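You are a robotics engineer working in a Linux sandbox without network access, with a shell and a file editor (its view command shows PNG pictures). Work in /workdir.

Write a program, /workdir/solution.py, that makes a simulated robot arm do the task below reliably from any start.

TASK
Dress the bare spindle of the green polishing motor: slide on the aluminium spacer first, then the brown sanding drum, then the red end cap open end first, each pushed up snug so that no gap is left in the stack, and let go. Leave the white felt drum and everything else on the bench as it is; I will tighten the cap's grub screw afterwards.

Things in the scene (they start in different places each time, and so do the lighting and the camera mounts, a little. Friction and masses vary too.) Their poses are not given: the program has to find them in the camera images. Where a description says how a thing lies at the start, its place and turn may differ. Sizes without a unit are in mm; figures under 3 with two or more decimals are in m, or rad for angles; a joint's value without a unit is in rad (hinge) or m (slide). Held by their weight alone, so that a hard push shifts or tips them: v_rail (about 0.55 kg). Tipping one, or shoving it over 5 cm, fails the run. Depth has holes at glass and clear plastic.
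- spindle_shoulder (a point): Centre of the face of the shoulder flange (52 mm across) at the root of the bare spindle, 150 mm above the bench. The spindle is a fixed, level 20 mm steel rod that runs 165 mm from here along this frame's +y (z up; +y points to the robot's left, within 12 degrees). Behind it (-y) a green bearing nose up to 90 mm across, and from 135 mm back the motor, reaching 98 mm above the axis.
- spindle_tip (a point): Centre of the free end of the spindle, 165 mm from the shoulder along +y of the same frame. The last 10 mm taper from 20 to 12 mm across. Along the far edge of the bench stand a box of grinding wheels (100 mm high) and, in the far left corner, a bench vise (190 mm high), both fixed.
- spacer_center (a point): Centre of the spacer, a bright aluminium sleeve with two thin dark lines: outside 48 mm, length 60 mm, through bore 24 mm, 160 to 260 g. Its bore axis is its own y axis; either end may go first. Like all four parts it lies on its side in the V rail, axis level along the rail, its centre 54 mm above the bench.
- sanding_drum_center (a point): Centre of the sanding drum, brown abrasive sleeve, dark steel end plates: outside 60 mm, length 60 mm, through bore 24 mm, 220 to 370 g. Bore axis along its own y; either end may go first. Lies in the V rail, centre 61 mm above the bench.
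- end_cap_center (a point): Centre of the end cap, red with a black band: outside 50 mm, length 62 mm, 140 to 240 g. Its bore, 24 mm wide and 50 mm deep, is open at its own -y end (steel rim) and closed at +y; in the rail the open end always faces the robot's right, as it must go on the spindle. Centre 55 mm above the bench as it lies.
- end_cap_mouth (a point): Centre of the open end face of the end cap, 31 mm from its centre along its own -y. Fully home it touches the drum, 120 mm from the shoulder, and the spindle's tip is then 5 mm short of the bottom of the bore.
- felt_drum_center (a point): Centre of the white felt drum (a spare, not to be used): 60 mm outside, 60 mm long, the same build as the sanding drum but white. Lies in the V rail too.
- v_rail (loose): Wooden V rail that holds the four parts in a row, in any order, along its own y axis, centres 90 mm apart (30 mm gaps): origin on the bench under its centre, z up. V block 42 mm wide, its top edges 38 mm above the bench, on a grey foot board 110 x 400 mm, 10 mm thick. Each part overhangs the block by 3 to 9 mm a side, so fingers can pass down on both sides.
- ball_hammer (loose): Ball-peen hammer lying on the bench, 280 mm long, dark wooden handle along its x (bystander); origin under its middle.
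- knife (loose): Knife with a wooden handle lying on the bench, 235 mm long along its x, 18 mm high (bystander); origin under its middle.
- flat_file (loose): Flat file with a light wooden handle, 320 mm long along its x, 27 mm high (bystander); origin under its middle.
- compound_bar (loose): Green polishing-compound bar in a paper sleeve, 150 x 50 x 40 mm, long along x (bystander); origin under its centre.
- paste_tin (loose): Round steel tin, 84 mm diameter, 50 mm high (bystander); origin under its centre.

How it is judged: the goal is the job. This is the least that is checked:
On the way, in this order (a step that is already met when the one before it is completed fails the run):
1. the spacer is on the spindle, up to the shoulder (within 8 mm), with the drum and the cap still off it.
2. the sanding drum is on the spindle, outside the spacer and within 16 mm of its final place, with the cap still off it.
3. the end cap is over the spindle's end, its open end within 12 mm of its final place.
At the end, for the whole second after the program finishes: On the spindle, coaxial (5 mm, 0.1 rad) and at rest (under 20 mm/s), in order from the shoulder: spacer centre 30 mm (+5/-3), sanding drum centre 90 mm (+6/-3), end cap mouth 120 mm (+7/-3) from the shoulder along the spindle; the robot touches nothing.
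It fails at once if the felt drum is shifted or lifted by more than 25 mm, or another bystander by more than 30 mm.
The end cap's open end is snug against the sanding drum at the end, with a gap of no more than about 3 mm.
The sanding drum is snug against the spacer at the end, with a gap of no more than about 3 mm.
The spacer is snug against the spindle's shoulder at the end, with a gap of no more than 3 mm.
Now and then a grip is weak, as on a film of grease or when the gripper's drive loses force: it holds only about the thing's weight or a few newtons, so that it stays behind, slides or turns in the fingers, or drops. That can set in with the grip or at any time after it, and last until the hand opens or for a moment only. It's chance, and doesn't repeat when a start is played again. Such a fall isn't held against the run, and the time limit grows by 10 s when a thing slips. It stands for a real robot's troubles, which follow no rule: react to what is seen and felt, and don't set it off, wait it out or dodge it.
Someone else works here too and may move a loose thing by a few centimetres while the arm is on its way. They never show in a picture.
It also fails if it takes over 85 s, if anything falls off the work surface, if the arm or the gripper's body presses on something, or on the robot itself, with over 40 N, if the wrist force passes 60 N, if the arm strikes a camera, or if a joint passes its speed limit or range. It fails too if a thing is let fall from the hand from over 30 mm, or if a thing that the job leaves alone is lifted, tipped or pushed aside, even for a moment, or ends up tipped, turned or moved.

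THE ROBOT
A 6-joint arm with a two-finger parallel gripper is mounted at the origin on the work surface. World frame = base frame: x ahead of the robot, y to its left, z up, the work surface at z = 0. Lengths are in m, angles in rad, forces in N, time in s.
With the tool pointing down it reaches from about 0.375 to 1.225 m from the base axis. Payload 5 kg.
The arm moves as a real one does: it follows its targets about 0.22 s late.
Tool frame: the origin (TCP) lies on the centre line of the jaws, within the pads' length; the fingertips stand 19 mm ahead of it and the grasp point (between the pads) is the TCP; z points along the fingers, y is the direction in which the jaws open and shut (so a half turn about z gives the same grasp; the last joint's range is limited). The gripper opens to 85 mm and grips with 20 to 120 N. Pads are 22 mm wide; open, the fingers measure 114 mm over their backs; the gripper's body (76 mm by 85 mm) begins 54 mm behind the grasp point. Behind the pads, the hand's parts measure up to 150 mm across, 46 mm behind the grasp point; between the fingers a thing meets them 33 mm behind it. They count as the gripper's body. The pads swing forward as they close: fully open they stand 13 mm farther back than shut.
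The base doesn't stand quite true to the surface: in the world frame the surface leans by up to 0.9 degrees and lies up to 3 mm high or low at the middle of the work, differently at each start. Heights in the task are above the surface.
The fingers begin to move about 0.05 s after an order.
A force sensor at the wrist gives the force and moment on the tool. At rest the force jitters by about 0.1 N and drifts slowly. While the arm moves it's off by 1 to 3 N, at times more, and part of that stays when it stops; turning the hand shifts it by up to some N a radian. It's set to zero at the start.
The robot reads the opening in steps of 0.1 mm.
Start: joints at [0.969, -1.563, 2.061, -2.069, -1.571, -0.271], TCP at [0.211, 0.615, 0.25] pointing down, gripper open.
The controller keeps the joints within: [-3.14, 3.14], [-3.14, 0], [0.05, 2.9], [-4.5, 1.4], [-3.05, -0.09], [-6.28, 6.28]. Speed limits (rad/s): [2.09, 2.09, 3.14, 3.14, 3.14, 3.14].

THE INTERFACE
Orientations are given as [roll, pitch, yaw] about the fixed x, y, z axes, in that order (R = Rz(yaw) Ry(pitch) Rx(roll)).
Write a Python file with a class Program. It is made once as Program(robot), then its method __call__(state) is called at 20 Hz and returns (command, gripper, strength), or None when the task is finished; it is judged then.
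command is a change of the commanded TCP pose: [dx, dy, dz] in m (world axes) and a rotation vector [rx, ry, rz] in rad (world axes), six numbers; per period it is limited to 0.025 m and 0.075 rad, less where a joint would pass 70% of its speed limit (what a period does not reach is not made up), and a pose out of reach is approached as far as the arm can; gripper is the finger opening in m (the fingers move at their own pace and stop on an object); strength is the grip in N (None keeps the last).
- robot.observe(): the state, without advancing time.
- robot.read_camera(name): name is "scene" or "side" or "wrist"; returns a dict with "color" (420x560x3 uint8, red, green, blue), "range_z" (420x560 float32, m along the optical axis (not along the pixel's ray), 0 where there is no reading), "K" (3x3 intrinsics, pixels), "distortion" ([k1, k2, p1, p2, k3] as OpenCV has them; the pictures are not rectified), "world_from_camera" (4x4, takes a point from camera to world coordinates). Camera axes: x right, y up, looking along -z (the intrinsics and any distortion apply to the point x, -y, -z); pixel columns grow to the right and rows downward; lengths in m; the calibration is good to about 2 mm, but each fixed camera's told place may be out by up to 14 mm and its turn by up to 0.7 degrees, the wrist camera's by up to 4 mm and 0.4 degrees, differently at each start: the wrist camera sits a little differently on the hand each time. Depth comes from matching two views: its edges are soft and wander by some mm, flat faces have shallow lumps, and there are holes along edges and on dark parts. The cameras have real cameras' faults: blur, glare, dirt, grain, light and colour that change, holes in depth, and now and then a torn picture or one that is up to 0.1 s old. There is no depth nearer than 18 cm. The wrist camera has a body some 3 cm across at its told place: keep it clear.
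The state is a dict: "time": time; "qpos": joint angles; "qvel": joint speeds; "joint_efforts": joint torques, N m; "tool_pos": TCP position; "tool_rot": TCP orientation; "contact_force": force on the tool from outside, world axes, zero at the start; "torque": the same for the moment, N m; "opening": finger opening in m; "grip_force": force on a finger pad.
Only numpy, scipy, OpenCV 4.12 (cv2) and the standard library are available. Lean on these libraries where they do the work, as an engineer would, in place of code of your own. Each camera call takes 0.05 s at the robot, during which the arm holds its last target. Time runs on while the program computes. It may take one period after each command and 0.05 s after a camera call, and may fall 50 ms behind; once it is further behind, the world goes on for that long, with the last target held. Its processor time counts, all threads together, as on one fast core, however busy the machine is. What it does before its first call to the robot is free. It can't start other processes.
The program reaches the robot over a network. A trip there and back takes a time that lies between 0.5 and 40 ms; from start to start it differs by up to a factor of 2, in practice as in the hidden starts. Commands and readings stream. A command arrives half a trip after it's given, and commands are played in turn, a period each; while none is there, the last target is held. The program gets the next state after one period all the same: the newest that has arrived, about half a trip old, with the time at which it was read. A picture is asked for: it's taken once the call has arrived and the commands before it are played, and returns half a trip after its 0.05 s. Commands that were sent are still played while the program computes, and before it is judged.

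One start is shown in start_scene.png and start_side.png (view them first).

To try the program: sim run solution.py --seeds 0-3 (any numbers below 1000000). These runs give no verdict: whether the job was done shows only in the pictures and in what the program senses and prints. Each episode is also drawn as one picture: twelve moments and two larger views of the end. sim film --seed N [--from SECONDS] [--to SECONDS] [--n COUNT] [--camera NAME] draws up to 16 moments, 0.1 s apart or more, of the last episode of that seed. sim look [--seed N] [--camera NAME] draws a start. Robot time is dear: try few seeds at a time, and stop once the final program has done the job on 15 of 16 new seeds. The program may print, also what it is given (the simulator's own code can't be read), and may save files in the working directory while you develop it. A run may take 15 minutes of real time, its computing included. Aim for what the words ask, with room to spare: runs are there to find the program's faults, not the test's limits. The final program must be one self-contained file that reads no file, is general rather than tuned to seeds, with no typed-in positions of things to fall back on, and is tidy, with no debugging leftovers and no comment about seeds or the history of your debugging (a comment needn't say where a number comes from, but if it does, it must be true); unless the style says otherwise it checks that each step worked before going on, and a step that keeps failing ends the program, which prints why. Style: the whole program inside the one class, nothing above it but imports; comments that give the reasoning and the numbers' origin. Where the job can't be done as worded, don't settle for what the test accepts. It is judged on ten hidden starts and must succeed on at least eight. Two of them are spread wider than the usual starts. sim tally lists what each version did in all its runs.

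View /workdir/start_scene.png

View /workdir/start_side.png

```bash
cd /workdir; ls -la; sim --help; sim run --help; sim film --help; sim look --help; nproc; python3 -V
```

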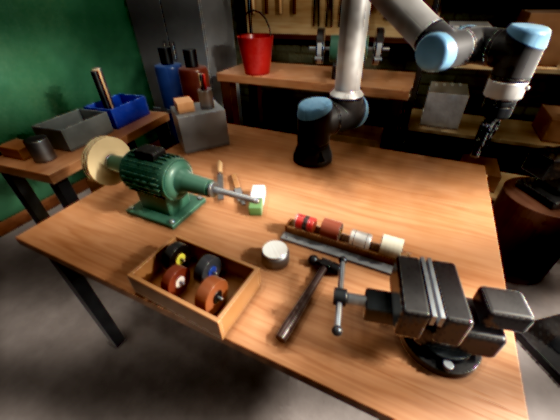

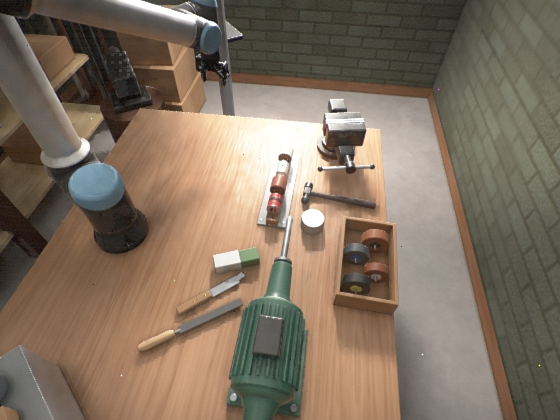

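```text
total 612
drwxr-xr-x  3 agent agent   4096 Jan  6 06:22 .
drwxr-xr-x 23 root  root    4096 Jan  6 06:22 ..
drwxr-xr-x  2 agent agent   4096 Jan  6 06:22 pics
-rw-r--r--  1 agent agent 289098 Jan  1  1970 start_scene.png
-rw-r--r--  1 agent agent 322976 Jan  1  1970 start_side.png
usage: sim [-h] {run,look,film,tally} ...

positional arguments:
  {run,look,film,tally}

options:
  -h, --help            show this help message and exit
usage: sim run [-h] [--seeds SEEDS] [--film] program

positional arguments:
  program

options:
  -h, --help     show this help message and exit
  --seeds SEEDS
  --film
usage: sim film [-h] [--seed SEED] [--from START] [--to STOP] [--n N]
                [--camera CAMERA]

options:
  -h, --help       show this help message and exit
  --seed SEED
  --from START
  --to STOP
  --n N
  --camera CAMERA
usage: sim look [-h] [--seed SEED] [--camera CAMERA]

options:
  -h, --help       show this help message and exit
  --seed SEED
  --camera CAMERA
4
Python 3.13.15
```

```bash
cd /workdir; for s in 1 2 3 4 5 6; do sim look --seed $s --camera side; done; sim look --seed 1 --camera wrist; sim look --seed 1; ls pics; python3 -c "import matplotlib; print('mpl')"; python3 -c "import PIL, cv2, scipy; print('ok')"
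```

```text
picture: /workdir/pics/look_1.png
picture: /workdir/pics/look_2.png
picture: /workdir/pics/look_3.png
picture: /workdir/pics/look_4.png
picture: /workdir/pics/look_5.png
picture: /workdir/pics/look_6.png
picture: /workdir/pics/look_7.png
picture: /workdir/pics/look_8.png
look_1.png
look_2.png
look_3.png
look_4.png
look_5.png
look_6.png
look_7.png
look_8.png
ok
Traceback (most recent call last):
  File "<string>", line 1, in <module>
    import matplotlib; print('mpl')
    ^^^^^^^^^^^^^^^^^
ModuleNotFoundError: No module named 'matplotlib'
```

```bash
cd /workdir; python3 -c "
import cv2,numpy as np
im=[cv2.imread(f'pics/look_{i}.png') for i in range(1,9)]
print([i.shape for i in im])
im=[cv2.resize(i,(560,420)) for i in im]+[np.zeros((420,560,3),np.uint8)]
cv2.imwrite('m.png',np.vstack([np.hstack(im[i:i+3]) for i in (0,3,6)]))"
```

View /workdir/m.png

```text
[(420, 560, 3), (420, 560, 3), (420, 560, 3), (420, 560, 3), (420, 560, 3), (420, 560, 3), (420, 560, 3), (420, 560, 3)]
```

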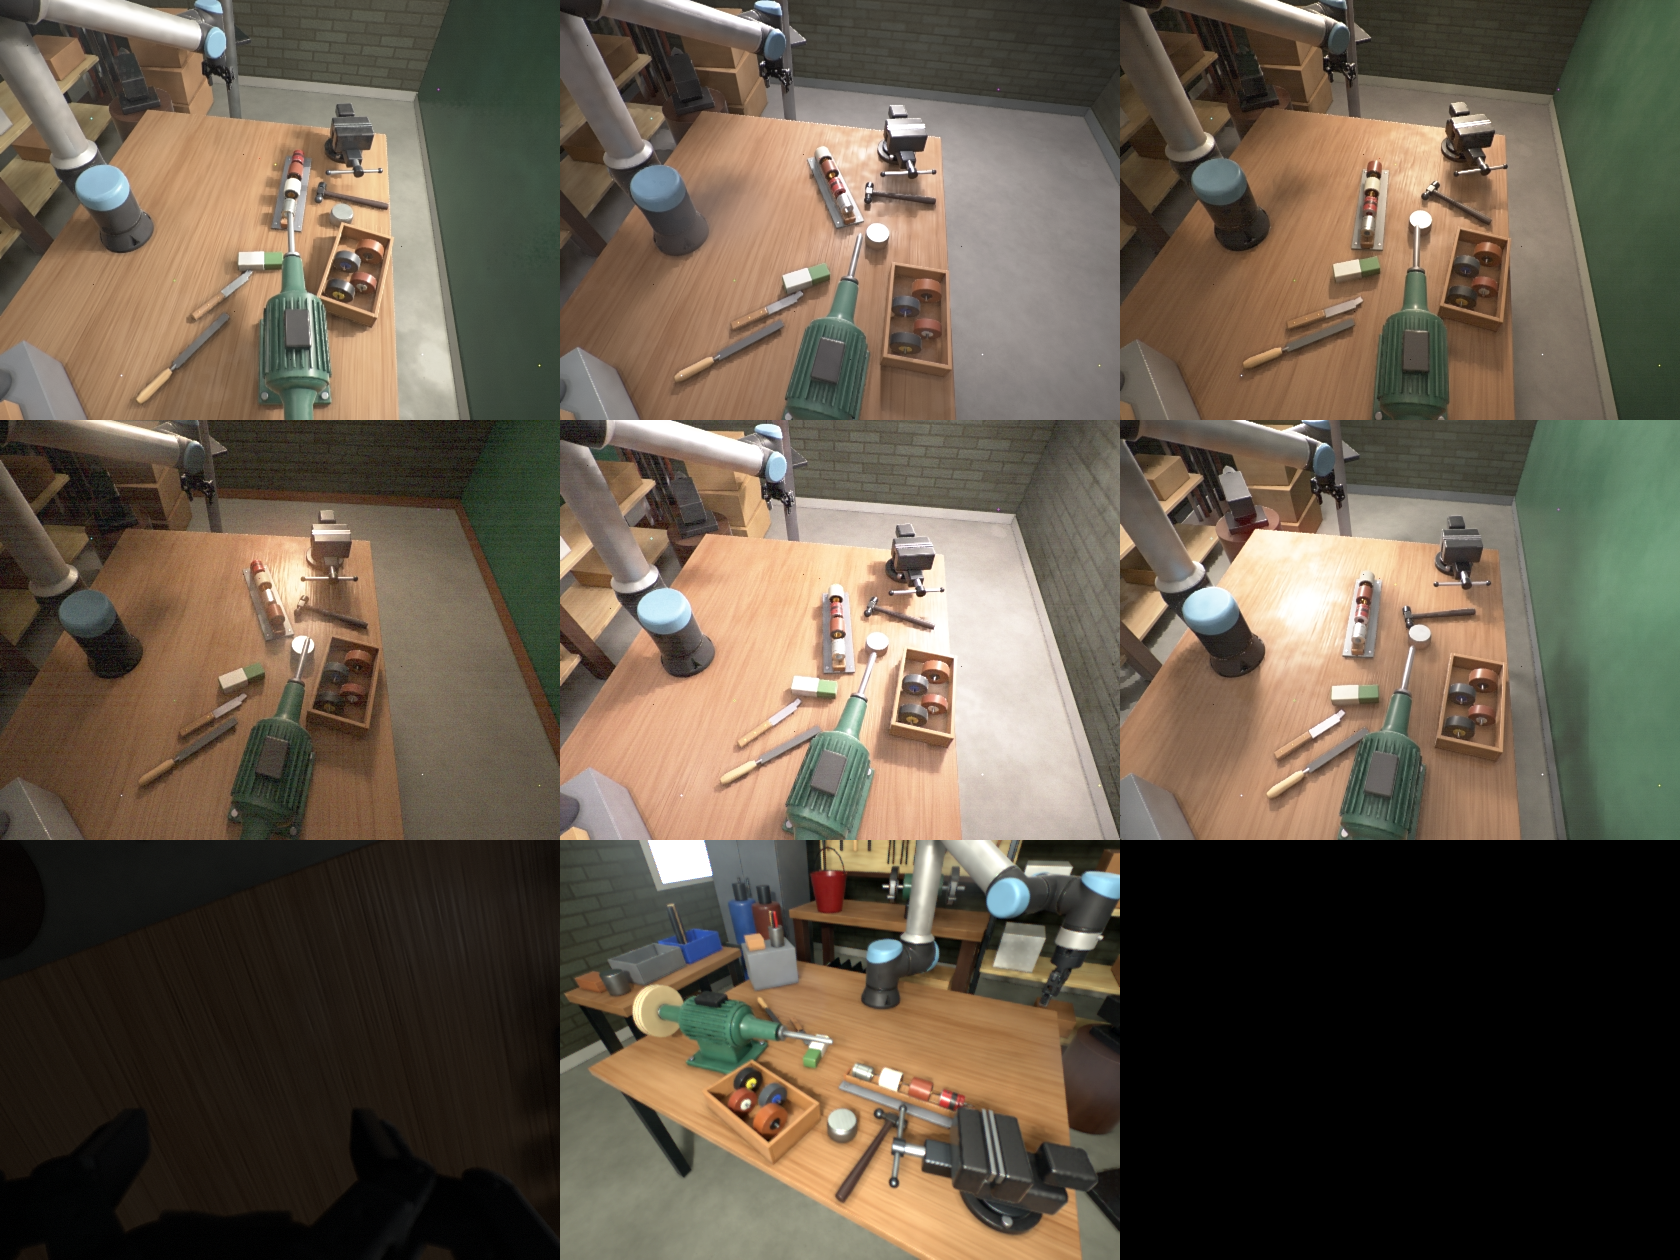

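```bash
cd /workdir; mkdir -p d; cat > p0.py <<'E'
import numpy as np, pickle, time
class Program:
    def __init__(s, robot):
        s.r=robot
    def __call__(s, st):
        np.set_printoptions(precision=4,suppress=True)
        print(st)
        o={n:s.r.read_camera(n) for n in ("scene","side","wrist")}
        for n in o: print(n,o[n]['K'],o[n]['distortion'],o[n]['world_from_camera'], list(o[n]))
        o['st']=st
        pickle.dump(o,open('d/p0_%d.pkl'%(time.time()*1000%1e8),'wb'))
        return None
E
sim run p0.py --seeds 1; ls d
```

```text
seed 1: ran (1.51 s)
  peaks (forces smoothed over 0.04 s; joint_speed as a share of its limit): {'wrist_N': 0.02, 'joint_speed': 0.0}
  printed:
    {'time': 0.0, 'qpos': array([ 0.969 , -1.5633,  2.0612, -2.0688, -1.5708, -0.271 ]), 'qvel': array([-0.0003,  0.0005, -0.0017, -0.0001,  0.0024,  0.0018]), 'joint_efforts': array([ -0.67  , -41.565 , -41.6358,  -4.1448,  -0.0059,   0.0165]), 'tool_pos': array([0.2111, 0.6148, 0.2503]), 'tool_rot': array([ 3.1416, -0.0001,  1.24  ]), 'contact_force': array([0., 0., 0.]), 'torque': array([0.0125, 0.0083, 0.0047]), 'grip_force': 0.0, 'opening': 0.085384}
    scene [[288.9833   0.     279.5   ]
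     [  0.     288.9833 209.5   ]
     [  0.       0.       1.    ]] [-0.0033  0.0014  0.      0.      0.    ] [[-0.4747 -0.5397  0.6953  1.2156]
     [ 0.8801 -0.283   0.3812  0.4307]
     [-0.009   0.7929  0.6093  0.6604]
     [ 0.      0.      0.      1.    ]] ['color', 'range_z', 'K', 'distortion', 'world_from_camera']
    side [[344.4525   0.     272.1237]
     [  0.     343.56   211.4688]
     [  0.       0.       1.    ]] [-0.0514  0.0538 -0.0002  0.0007 -0.0175] [[ 0.9842 -0.1219  0.1287  0.6759]
     [ 0.176   0.7587 -0.6272 -0.643 ]
     [-0.0212  0.64    0.7681  1.0021]
     [ 0.      0.      0.      1.    ]] ['color', 'range_z', 'K', 'distortion', 'world_from_camera']
    wrist [[343.9625   0.     281.4513]
     [  0.     343.5337 210.8125]
     [  0.       0.       1.    ]] [-0.0536  0.0594 -0.0008 -0.     -0.0202] [[ 0.9459  0.312   0.0891  0.243 ]
     [-0.3244  0.9108  0.2553  0.6763]
     [-0.0015 -0.2704  0.9627  0.3744]
     [ 0.      0.      0.      1.    ]] ['color', 'range_z', 'K', 'distortion', 'world_from_camera']
1 run
p0_16672179.pkl
```

```bash
cd /workdir; cat > u.py <<'E'
import numpy as np, cv2, pickle
np.set_printoptions(precision=4,suppress=True,linewidth=160)
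def cloud(c):
    v,u=np.mgrid[0:420,0:560]
    n=cv2.undistortPoints(np.stack([u,v],-1).reshape(-1,1,2).astype(np.float32),c['K'],np.array(c['distortion'])).reshape(420,560,2)
    z=c['range_z']; T=c['world_from_camera']
    P=np.stack([n[...,0]*z,-n[...,1]*z,-z],-1)@T[:3,:3].T+T[:3,3]
    return P,z>0
def hcol(h,ok,lo=-0.02,hi=0.2):
    a=cv2.applyColorMap(np.clip((h-lo)/(hi-lo)*255,0,255).astype(np.uint8),cv2.COLORMAP_TURBO); a[~ok]=0; return a
def pair(c,lo=-0.02,hi=0.2):
    P,ok=cloud(c); return np.hstack([c['color'][...,::-1],hcol(P[...,2],ok,lo,hi)])
def top(c,res=0.002):
    P,ok=cloud(c); p=P[ok]; col=c['color'][ok][:,::-1]; o=np.argsort(p[:,2]); p=p[o]; col=col[o]
    i=((1.1-p[:,0])/res).astype(int); j=((0.7-p[:,1])/res).astype(int); H,W=int(.84/res),int(1.12/res)
    k=(i>=0)&(i<H)&(j>=0)&(j<W)&(p[:,2]<.3)
    a=np.zeros((H,W,3),np.uint8); a[i[k],j[k]]=col[k]; h=np.zeros((H,W)); h[i[k],j[k]]=p[k,2]
    return np.hstack([a,hcol(h,a.sum(2)>0)])
E
python3 -c "
from u import *
import glob
o=pickle.load(open(glob.glob('d/p0*')[0],'rb'))
cv2.imwrite('m.png',np.vstack([np.hstack([pair(o[n]),top(o[n])[:,560:]]) for n in ('scene','side','wrist')]))"
```

View /workdir/m.png

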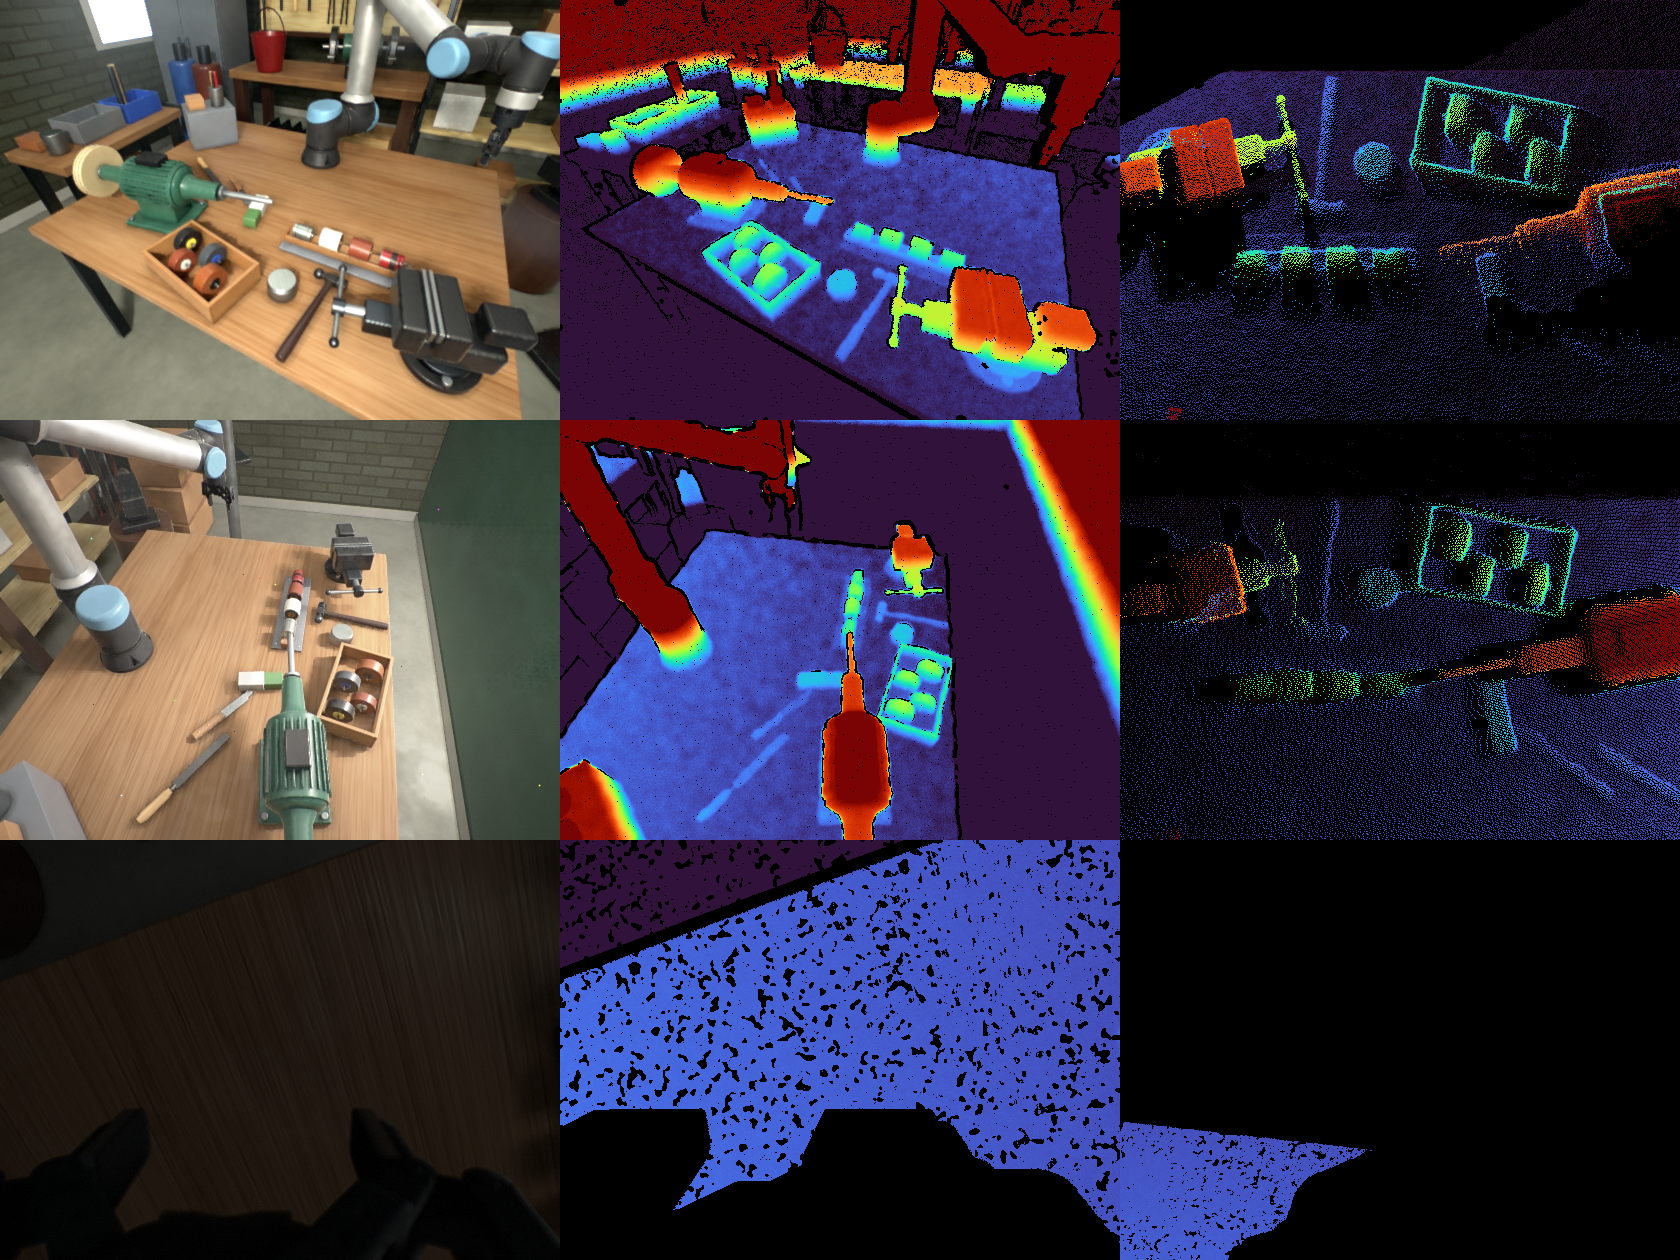

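```bash
cd /workdir; cat > p1.py <<'E'
import numpy as np, pickle, time
from scipy.spatial.transform import Rotation as Ro
class Program:
    def __init__(s, robot):
        s.r=robot; s.g=s.main(); s.log=[]; s.p=None
    def __call__(s, st):
        s.st=st
        if s.p is None: s.p=np.array(st['tool_pos']); s.R=Ro.from_euler('xyz',st['tool_rot'])
        s.log.append((dict(st),s.p.copy(),s.R.as_rotvec()))
        return next(s.g,None)
    def go(s,p,yaw,w=10):
        p0=s.p.copy(); R0=s.R; R1=Ro.from_euler('xyz',[np.pi,0,yaw]); rv=(R1*R0.inv()).as_rotvec()
        n=int(max(np.linalg.norm(p-p0)/.02,np.linalg.norm(rv)/.07)*1.5)+4
        for i in range(1,n+1):
            t=i/n; t=t*t*(3-2*t); q=p0+(p-p0)*t; R=Ro.from_rotvec(rv*t)*R0
            c=np.r_[q-s.p,(R*s.R.inv()).as_rotvec()]; s.p=q; s.R=R
            yield c,.085,60
        for i in range(w): yield np.zeros(6),.085,60
    def main(s):
        o=[{n:s.r.read_camera(n) for n in ("scene","side","wrist")}]
        for p,y in [((.63,.22,.26),1.57),((.63,.22,.16),1.57),((.68,-.1,.27),1.57),((.68,-.05,.27),0),((.68,0,.27),-1.57),((.63,.30,.26),-1.57),((.63,.30,.16),-1.57)]:
            yield from s.go(np.array(p),y)
            c=s.r.read_camera('wrist'); c['st']=s.r.observe(); o.append(c)
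        pickle.dump((o,s.log),open('d/p1_%d.pkl'%(time.time()*1000%1e9),'wb'))
E
sim run p1.py --seeds 1-4; ls d; python3 -c "
from u import *
import glob
for k,f in enumerate(sorted(glob.glob('d/p1*'))):
  o,l=pickle.load(open(f,'rb'))
  cv2.imwrite(f'm{k}.png',np.vstack([np.hstack([pair(o[a]),pair(o[b])]) for a,b in ((1,2),(3,5),(6,7))]))"
```

View /workdir/m0.png

View /workdir/m3.png

```text
seed 1: ran (15.4 s)
  peaks (forces smoothed over 0.04 s; joint_speed as a share of its limit): {'wrist_N': 1.36, 'joint_speed': 0.41}
seed 2: ran (15.38 s)
  peaks (forces smoothed over 0.04 s; joint_speed as a share of its limit): {'wrist_N': 1.39, 'joint_speed': 0.41}
seed 3: ran (15.39 s)
  peaks (forces smoothed over 0.04 s; joint_speed as a share of its limit): {'wrist_N': 1.37, 'joint_speed': 0.41}
seed 4: ran (15.47 s)
  peaks (forces smoothed over 0.04 s; joint_speed as a share of its limit): {'wrist_N': 1.37, 'joint_speed': 0.41}
seed 1 drawn, picture: /workdir/pics/film_5_1.png
seed 2 drawn, picture: /workdir/pics/film_5_2.png
seed 3 drawn, picture: /workdir/pics/film_5_3.png
seed 4 drawn, picture: /workdir/pics/film_5_4.png
4 run
p0_16672179.pkl
p1_216827628.pkl
p1_216828561.pkl
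p1_216829663.pkl
p1_216832243.pkl
```

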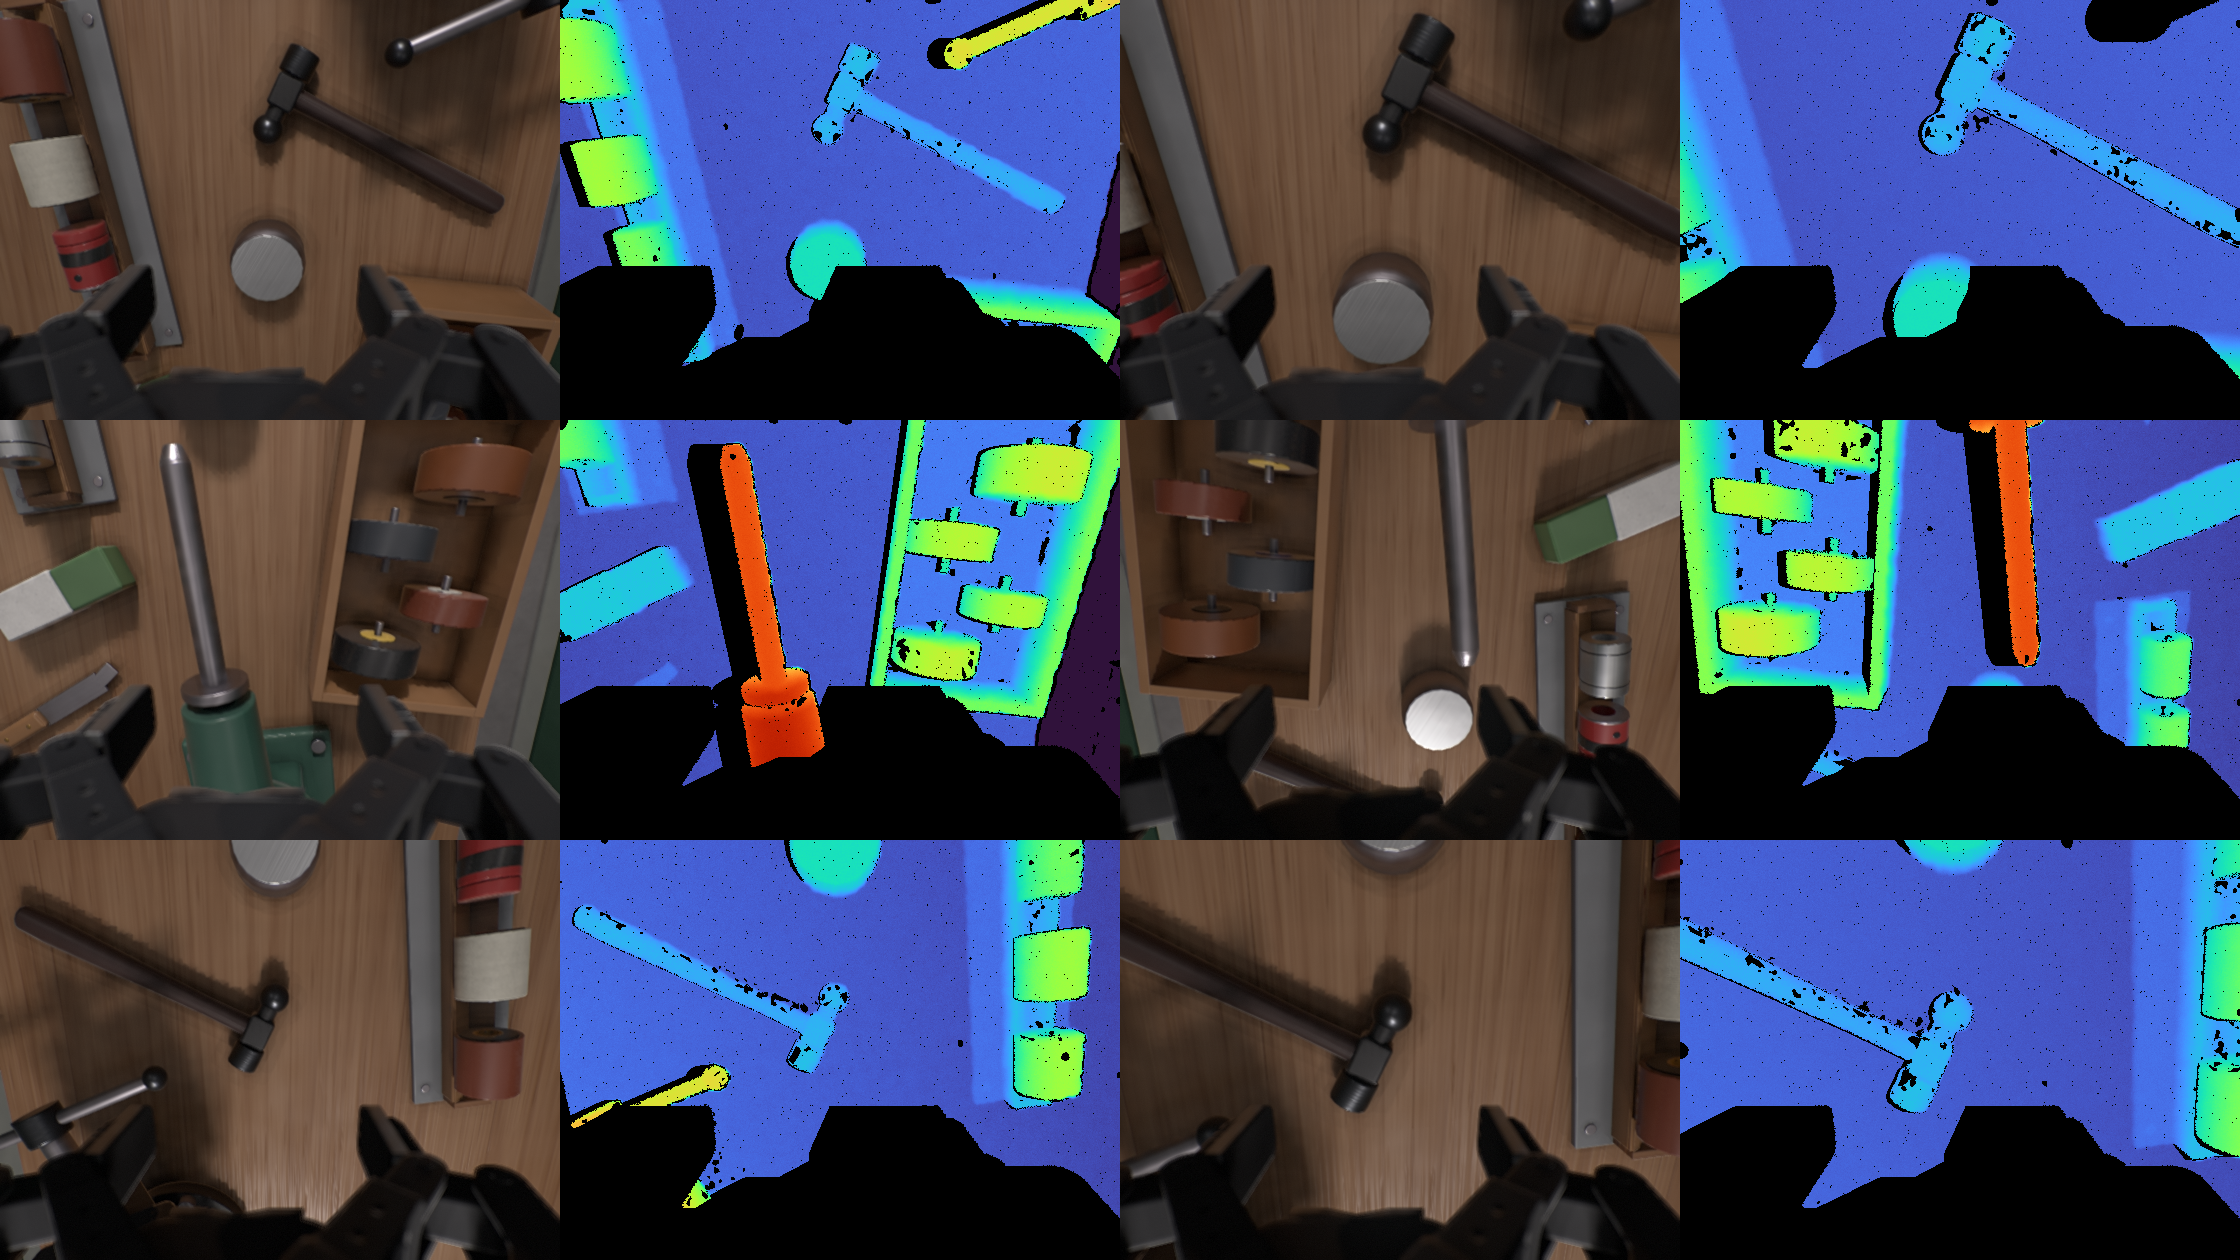

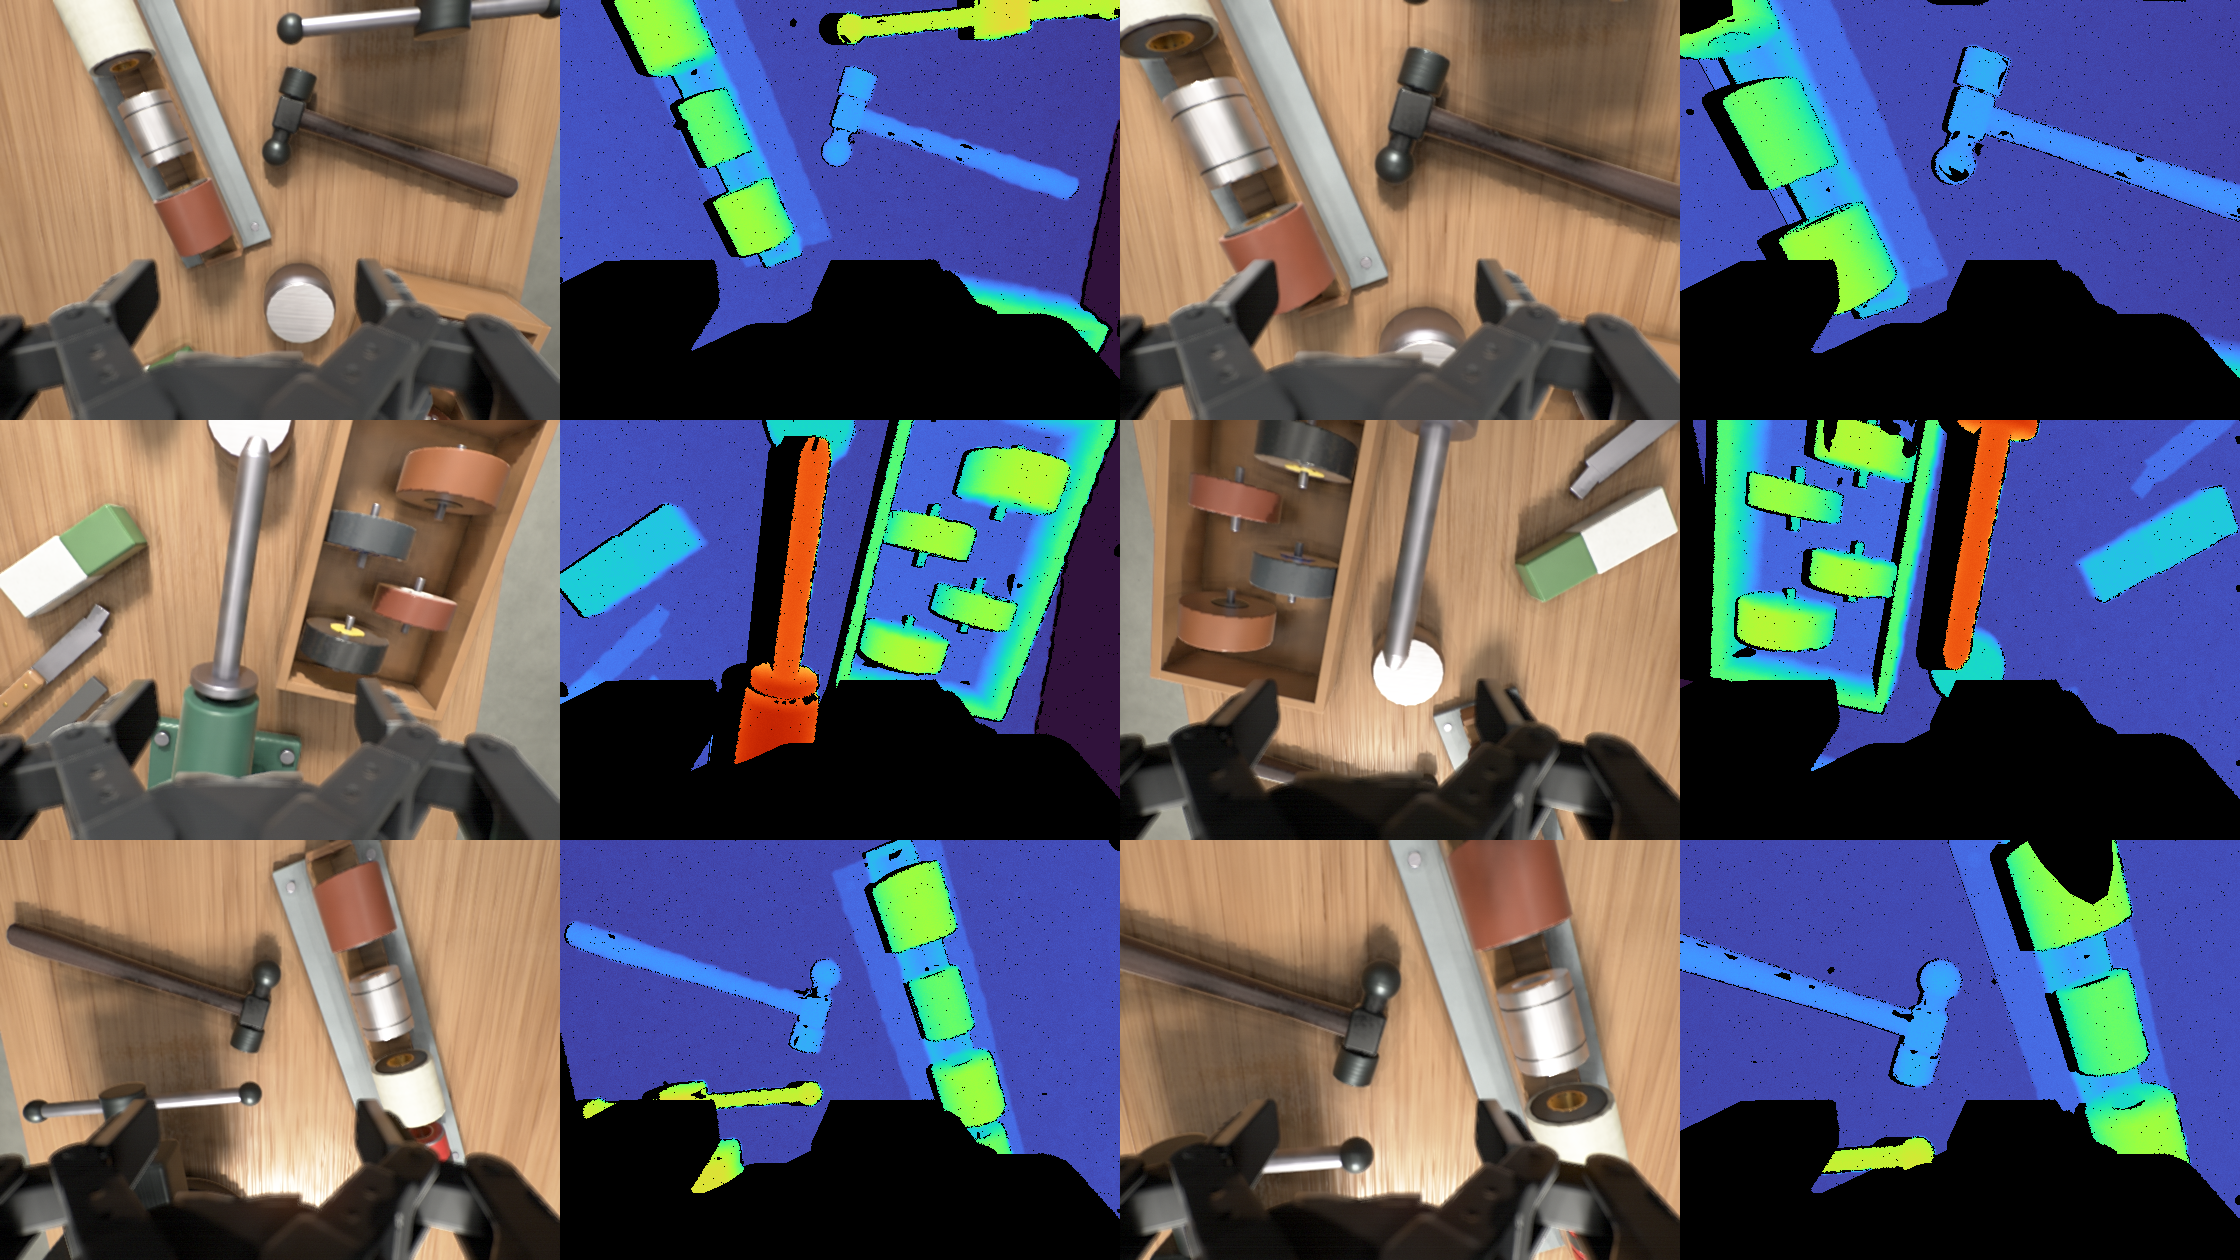

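```bash
cd /workdir; cat > a1.py <<'E'
from u import *
import glob
from scipy.spatial.transform import Rotation as Ro
from scipy.optimize import least_squares
def plane(P,ok):
    p=P[ok][::7]; p=p[(abs(p[:,2])<.04)&(p[:,0]>.2)&(p[:,0]<.95)&(abs(p[:,1])<.6)]
    A=np.c_[p[:,0]-.6,p[:,1]-.1,np.ones(len(p))]; w=np.array([0,0,np.median(p[:,2])])
    for t in (.015,.008,.004,.003,.002):
        k=abs(A@w-p[:,2])<t; w=np.linalg.lstsq(A[k],p[k,2],rcond=None)[0]
    return w,np.std((A@w-p[:,2])[k])
for k,f in enumerate(sorted(glob.glob('d/p1*'))):
  o,l=pickle.load(open(f,'rb')); print(f)
  for n in ('scene','side'): print(n,plane(*cloud(o[0][n])))
  for i,c in enumerate(o[1:],1):
    P,ok=cloud(c); w,s=plane(P,ok); st=c['st']
    T=np.eye(4);T[:3,:3]=Ro.from_euler('xyz',st['tool_rot']).as_matrix();T[:3,3]=st['tool_pos']
    X=np.linalg.inv(T)@c['world_from_camera']
    print(i,w*1e3,round(s*1e3,2),st['tool_pos'],st['tool_rot'],X[:3,3]*1e3,st['contact_force'])
    if i in(3,4,5):
        h=P[...,2]-(w[0]*(P[...,0]-.6)+w[1]*(P[...,1]-.1)+w[2])
        m=(ok&(h>.14)&(h<.166)).astype(np.uint8)
        p=P[m>0]; hh=h[m>0]; ym=np.percentile(p[:,1],99.5); kk=(p[:,1]>ym-.135)&(p[:,1]<ym-.015)&(abs(p[:,0]-.65)<.12); p=p[kk]; hh=hh[kk]
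        if len(p)<50: continue
        f=lambda x:np.hypot((p[:,0]-x[0]-x[1]*(p[:,1]+.05))/np.hypot(1,x[1]),p[:,2]-x[2]-x[3]*(p[:,1]+.05))-.01
        b=np.polyfit(p[:,1]+.05,p[:,0],1)
        r=least_squares(f,[b[1],b[0],np.median(p[:,2])-.008,0],loss='soft_l1',f_scale=.0005)
        print('    sp',r.x*1e3,'cent',b[::-1]*1e3,'ym',round(ym*1e3,1),'h',round(1e3*(r.x[2]-(w[0]*(r.x[0]-.6)+w[1]*(-.15)+w[2])),1),np.std(r.fun)*1e3)
for st,p,r in l[:40]: print(round(st['time'],3),p,st['tool_pos']-p,st['contact_force'])
E
python3 a1.py
```

```text
d/p1_216827628.pkl
scene (array([ 0.0167,  0.0002, -0.0043]), np.float64(0.0010914621948596502))
side (array([ 0.0172, -0.005 , -0.0099]), np.float64(0.0011083011029945791))
1 [10.601   2.9605  1.642 ] 0.8 [0.6299 0.2201 0.26  ] [3.1416 0.     1.5699] [  68.601    10.1666 -124.0214] [-0.3153  0.4186 -0.2485]
2 [10.4842  2.9674  1.4163] 0.71 [0.63   0.22   0.1602] [-3.1416  0.      1.57  ] [  68.5732   10.1982 -124.1567] [-0.2334  0.3448 -0.1442]
3 [14.6273  1.1902  1.4796] 0.71 [ 0.68   -0.0999  0.27  ] [3.1415 0.     1.57  ] [  68.6421   10.1952 -123.9926] [-0.2552  0.5446 -0.1273]
    sp [ 627.7714 -114.0886  150.8509    1.687 ] cent [ 629.5149 -117.2836] ym 22.5 h 149.1 0.6545461364449832
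4 [13.7422  9.362   2.2114] 0.79 [ 0.68 -0.05  0.27] [3.1416 0.     0.0004] [  68.5663   10.1956 -124.0412] [ 0.2576 -1.5486 -0.4022]
    sp [ 629.0036 -109.6693  150.8327    3.5627] cent [ 633.9518 -159.4117] ym 23.2 h 149.6 0.7259320898354564
5 [20.2656  6.4821  1.0997] 0.8 [ 0.68 -0.    0.27] [ 3.1416 -0.     -1.5696] [  68.5681   10.1905 -123.9949] [-1.3675 -2.3883 -0.0521]
    sp [ 629.9119 -115.3885  150.3192    3.6166] cent [ 631.2256 -113.4065] ym 22.0 h 149.6 0.6662947878189578
6 [20.007   6.883   0.6248] 0.79 [0.63   0.2998 0.26  ] [-3.1416  0.     -1.57  ] [  68.6497   10.1902 -124.0064] [-1.5738 -2.2201 -0.3229]
7 [19.9637  6.854   0.4306] 0.71 [0.63   0.3    0.1602] [ 3.1415  0.     -1.5701] [  68.551    10.2065 -124.1265] [-1.7317 -2.0396 -0.1121]
d/p1_216828561.pkl
scene (array([-0.0004,  0.02  , -0.009 ]), np.float64(0.0010850357950360652))
side (array([ 0.0115,  0.015 , -0.0002]), np.float64(0.0011008896309402613))
1 [ 4.5878 11.3223  0.6062] 0.78 [0.63   0.2201 0.26  ] [ 3.1416 -0.0001  1.5699] [  68.5939   10.1563 -124.0079] [0.1914 0.4803 0.0134]
2 [ 4.541  11.3757  0.247 ] 0.71 [0.63   0.22   0.1602] [-3.1415 -0.      1.57  ] [  68.5705   10.2073 -124.155 ] [-0.104   0.3219  0.3185]
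3 [ 4.8767 10.567   0.6988] 0.81 [ 0.68   -0.0999  0.27  ] [ 3.1416 -0.      1.57  ] [  68.6387   10.1944 -123.9998] [ 0.25    0.3349 -0.116 ]
    sp [634.3679  78.6452 148.6587   9.1302] cent [635.9894  75.7475] ym -3.2 h 149.4 0.6259169016058342
4 [3.3675 9.2216 0.5709] 0.8 [ 0.68 -0.05  0.27] [-3.1416 -0.      0.0004] [  68.57     10.1925 -124.0342] [-1.4296 -0.9306  0.0603]
    sp [631.0518  84.1634 148.7168   2.2914] cent [635.229   12.6393] ym -0.1 h 149.4 0.6559465147739062
5 [ 1.7942 10.5442  0.843 ] 0.8 [0.68 0.   0.27] [ 3.1416 -0.     -1.5695] [  68.574    10.1732 -124.0367] [-3.0823  0.7476 -0.0401]
    sp [633.4172  79.316  148.585   10.1527] cent [634.8214  81.1681] ym 2.3 h 149.3 0.7057282559349664
6 [ 1.6152 11.0245  0.6329] 0.79 [0.63   0.2999 0.26  ] [-3.1416 -0.     -1.5699] [  68.6617   10.193  -124.024 ] [-2.6792  0.706   0.0308]
7 [ 1.5336 11.1757  0.2581] 0.71 [0.63   0.3    0.1602] [ 3.1415 -0.     -1.5701] [  68.551    10.2111 -124.1413] [-2.8738  0.8159  0.1731]
d/p1_216829663.pkl
scene (array([-0.0099,  0.0039, -0.0121]), np.float64(0.0010833554728845026))
side (array([-0.0169, -0.0018, -0.0082]), np.float64(0.0011192391132894201))
1 [-15.2001  -1.7403  -0.6474] 0.79 [0.6299 0.2201 0.26  ] [-3.1415  0.      1.5699] [  68.6084   10.174  -124.0473] [0.8126 1.1927 0.1683]
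2 [-15.1933  -1.9146  -0.4198] 0.71 [0.63   0.22   0.1602] [-3.1415 -0.      1.57  ] [  68.5566   10.1982 -124.1382] [1.092  1.2896 0.0163]
3 [-14.5483  -2.2473  -0.8639] 0.8 [ 0.68   -0.0999  0.27  ] [-3.1416  0.      1.57  ] [  68.6404   10.2035 -124.0033] [0.8336 1.3232 0.0029]
    sp [ 605.8952 -180.9171  149.6943   -0.8554] cent [ 609.3044 -206.3907] ym 36.9 h 150.3 2.5008034640719123
4 [-13.4328   2.7867  -0.2003] 0.8 [ 0.68 -0.05  0.27] [3.1416 0.     0.0005] [  68.5622   10.2102 -124.0432] [-5.2679 -0.1204 -0.0367]
    sp [ 608.4934 -178.8355  149.5522    1.0212] cent [ 614.316  -215.2068] ym 45.3 h 150.3 2.051605649119657
5 [-8.3829  1.3526 -0.7767] 0.79 [ 0.68 -0.    0.27] [-3.1416 -0.     -1.5695] [  68.569    10.1911 -124.0118] [-6.2461  5.9897  0.1891]
    sp [ 613.9545 -175.6426  149.0936    2.909 ] cent [ 615.8704 -172.8795] ym 50.4 h 150.2 0.6738297866164262
6 [-8.925   1.821  -1.3289] 0.79 [0.63   0.2999 0.26  ] [-3.1416  0.     -1.5699] [  68.6416   10.1934 -124.018 ] [-6.1702  5.9454 -0.0176]
7 [-8.7711  1.7412 -1.127 ] 0.71 [0.63   0.3    0.1602] [ 3.1415 -0.     -1.57  ] [  68.5692   10.2045 -124.1582] [-6.4517  6.1256  0.2607]
d/p1_216832243.pkl
scene (array([-0.0169, -0.004 ,  0.0133]), np.float64(0.001085094207624051))
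side (array([-0.015 ,  0.0017, -0.001 ]), np.float64(0.0010929226222709393))
1 [-11.3949  -3.9428  -2.174 ] 0.8 [0.6299 0.2201 0.26  ] [-3.1416 -0.      1.5699] [  68.5994   10.1723 -124.0352] [ 0.7753 -0.6872  0.0885]
2 [-11.5082  -3.9399  -1.6688] 0.71 [0.63   0.22   0.1602] [-3.1415 -0.      1.57  ] [  68.5605   10.203  -124.135 ] [ 0.8644 -0.7403 -0.169 ]
3 [16.2083 -4.0014  0.6963] 1.13 [ 0.68   -0.0999  0.27  ] [ 3.1415 -0.      1.57  ] [  68.6432   10.2031 -123.9886] [ 0.7077 -0.6865 -0.0133]
    sp [660.5536 172.0227 148.1744  -7.629 ] cent [661.2295 170.2977] ym 26.4 h 145.9 0.6257261440036326
4 [-10.5905   0.6711  -1.7888] 0.8 [ 0.68 -0.05  0.27] [ 3.1416 -0.      0.0004] [  68.5588   10.2045 -124.0236] [0.154  3.7526 0.0329]
    sp [661.6937 170.96   148.2329  -0.9645] cent [664.2494 170.2877] ym 27.1 h 150.8 0.6336119756145466
5 [-0.6067  0.8033 -1.6993] 0.76 [0.68 0.   0.27] [ 3.1416 -0.     -1.5696] [  68.58    10.181 -124.035] [ 4.6085  4.4058 -0.0299]
    sp [663.0838 174.2568 147.9846  -1.6583] cent [663.5701 171.9172] ym 25.9 h 149.8 0.6606306586482052
6 [-5.3631  0.0291 -3.0211] 0.79 [0.63   0.2999 0.26  ] [-3.1416 -0.     -1.57  ] [  68.6476   10.1867 -124.0136] [4.572 4.316 0.217]
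7 [-5.456   0.3697 -2.5856] 0.71 [0.63   0.3    0.1602] [ 3.1415 -0.0001 -1.57  ] [  68.5532   10.2259 -124.1467] [5.0221 4.4844 0.1406]
0.0 [0.2111 0.6148 0.2503] [0. 0. 0.] [0. 0. 0.]
0.258 [0.2117 0.6142 0.2503] [-0.0005  0.0005  0.    ] [ 0.0184 -0.0506 -0.1506]
0.308 [0.2133 0.6127 0.2504] [-0.0022  0.0021 -0.    ] [-0.0277 -0.1136 -0.1734]
0.358 [0.216  0.6101 0.2504] [-0.0048  0.0046 -0.0001] [-0.1642 -0.098   0.0388]
0.408 [0.2197 0.6067 0.2505] [-0.0082  0.0077 -0.0002] [-0.6445  0.6907  0.4573]
0.458 [0.2243 0.6023 0.2506] [-0.012   0.0114 -0.0003] [-0.5828  0.7512 -0.2255]
0.508 [0.2299 0.5971 0.2508] [-0.0161  0.0152 -0.0003] [-0.3059  0.7399 -0.1087]
0.558 [0.2362 0.5911 0.2509] [-0.0203  0.0191 -0.0004] [-0.9444  1.0176 -0.6796]
0.608 [0.2434 0.5844 0.2511] [-0.0244  0.023  -0.0005] [-0.0719 -0.1215  0.3115]
0.658 [0.2513 0.5769 0.2513] [-0.0283  0.0268 -0.0006] [-0.7247 -0.221   0.3121]
0.708 [0.2599 0.5688 0.2515] [-0.0321  0.0304 -0.0007] [-1.159   0.7628 -0.4821]
0.758 [0.2692 0.56   0.2517] [-0.0356  0.0338 -0.0008] [-2.162   1.0887 -0.5428]
0.808 [0.2791 0.5507 0.2519] [-0.039   0.0371 -0.0009] [0.0335 0.0827 1.9739]
0.858 [0.2895 0.5409 0.2521] [-0.0421  0.0402 -0.0009] [0.1625 1.6162 0.1202]
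0.908 [0.3005 0.5306 0.2524] [-0.045  0.043 -0.001] [ 0.5999  2.0899 -0.4514]
0.958 [0.3119 0.5198 0.2527] [-0.0477  0.0457 -0.0011] [ 0.1532  0.1564 -2.5546]
1.008 [0.3237 0.5087 0.2529] [-0.0502  0.0481 -0.0011] [-0.3882  0.458  -1.1865]
1.058 [0.3359 0.4972 0.2532] [-0.0524  0.0504 -0.0011] [0.2353 1.6344 1.3047]
1.108 [0.3484 0.4854 0.2535] [-0.0544  0.0524 -0.0012] [1.0187 1.2308 1.1417]
1.158 [0.3611 0.4734 0.2538] [-0.0562  0.0542 -0.0012] [-1.1389  1.8365  1.7695]
1.208 [0.3741 0.4612 0.2541] [-0.0577  0.0558 -0.0012] [-0.5679 -0.8101 -0.411 ]
1.258 [0.3873 0.4488 0.2544] [-0.0591  0.0571 -0.0013] [-0.2984  0.1932 -1.1708]
1.308 [0.4005 0.4363 0.2547] [-0.0601  0.0583 -0.0013] [ 0.0475  1.3627 -0.8525]
1.358 [0.4139 0.4237 0.255 ] [-0.061   0.0592 -0.0013] [ 1.5514  1.2772 -1.0996]
1.408 [0.4272 0.4111 0.2553] [-0.0617  0.0599 -0.0014] [ 1.8853 -0.7515 -1.4105]
1.458 [0.4406 0.3985 0.2556] [-0.0621  0.0604 -0.0014] [ 2.1786  0.3038 -2.1001]
1.508 [0.4539 0.386  0.2559] [-0.0623  0.0607 -0.0014] [ 0.6562 -0.9348 -2.8439]
1.558 [0.467  0.3736 0.2562] [-0.0623  0.0607 -0.0014] [ 1.0671 -2.007  -1.1769]
1.608 [0.48   0.3614 0.2565] [-0.0621  0.0606 -0.0014] [-0.5202 -2.1553  0.4384]
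1.658 [0.4927 0.3494 0.2568] [-0.0616  0.0601 -0.0014] [-0.8634 -0.0687  0.8963]
1.708 [0.5052 0.3376 0.2571] [-0.0609  0.0595 -0.0013] [-0.2823 -0.8521 -0.4994]
1.758 [0.5174 0.3261 0.2574] [-0.06    0.0586 -0.0013] [ 2.5248 -1.7123 -1.6087]
1.808 [0.5292 0.315  0.2577] [-0.0589  0.0575 -0.0013] [ 2.6516  0.2759 -0.2149]
1.858 [0.5406 0.3042 0.2579] [-0.0575  0.0562 -0.0013] [2.9869 0.456  0.8684]
1.908 [0.5516 0.2939 0.2582] [-0.0559  0.0547 -0.0013] [ 2.2671 -0.9307 -0.3926]
1.958 [0.562  0.2841 0.2584] [-0.0541  0.0529 -0.0012] [ 0.2314 -1.044   1.3788]
2.008 [0.5719 0.2747 0.2587] [-0.0521  0.0509 -0.0011] [ 0.1455 -1.5068  1.8528]
2.058 [0.5812 0.266  0.2589] [-0.0498  0.0486 -0.0011] [ 2.2896 -0.2742  1.9405]
2.108 [0.5898 0.2579 0.2591] [-0.0472  0.0462 -0.001 ] [ 0.1982 -0.8421  1.2961]
2.158 [0.5977 0.2504 0.2593] [-0.0445  0.0435 -0.0009] [-0.5371 -0.7942  0.7474]
```

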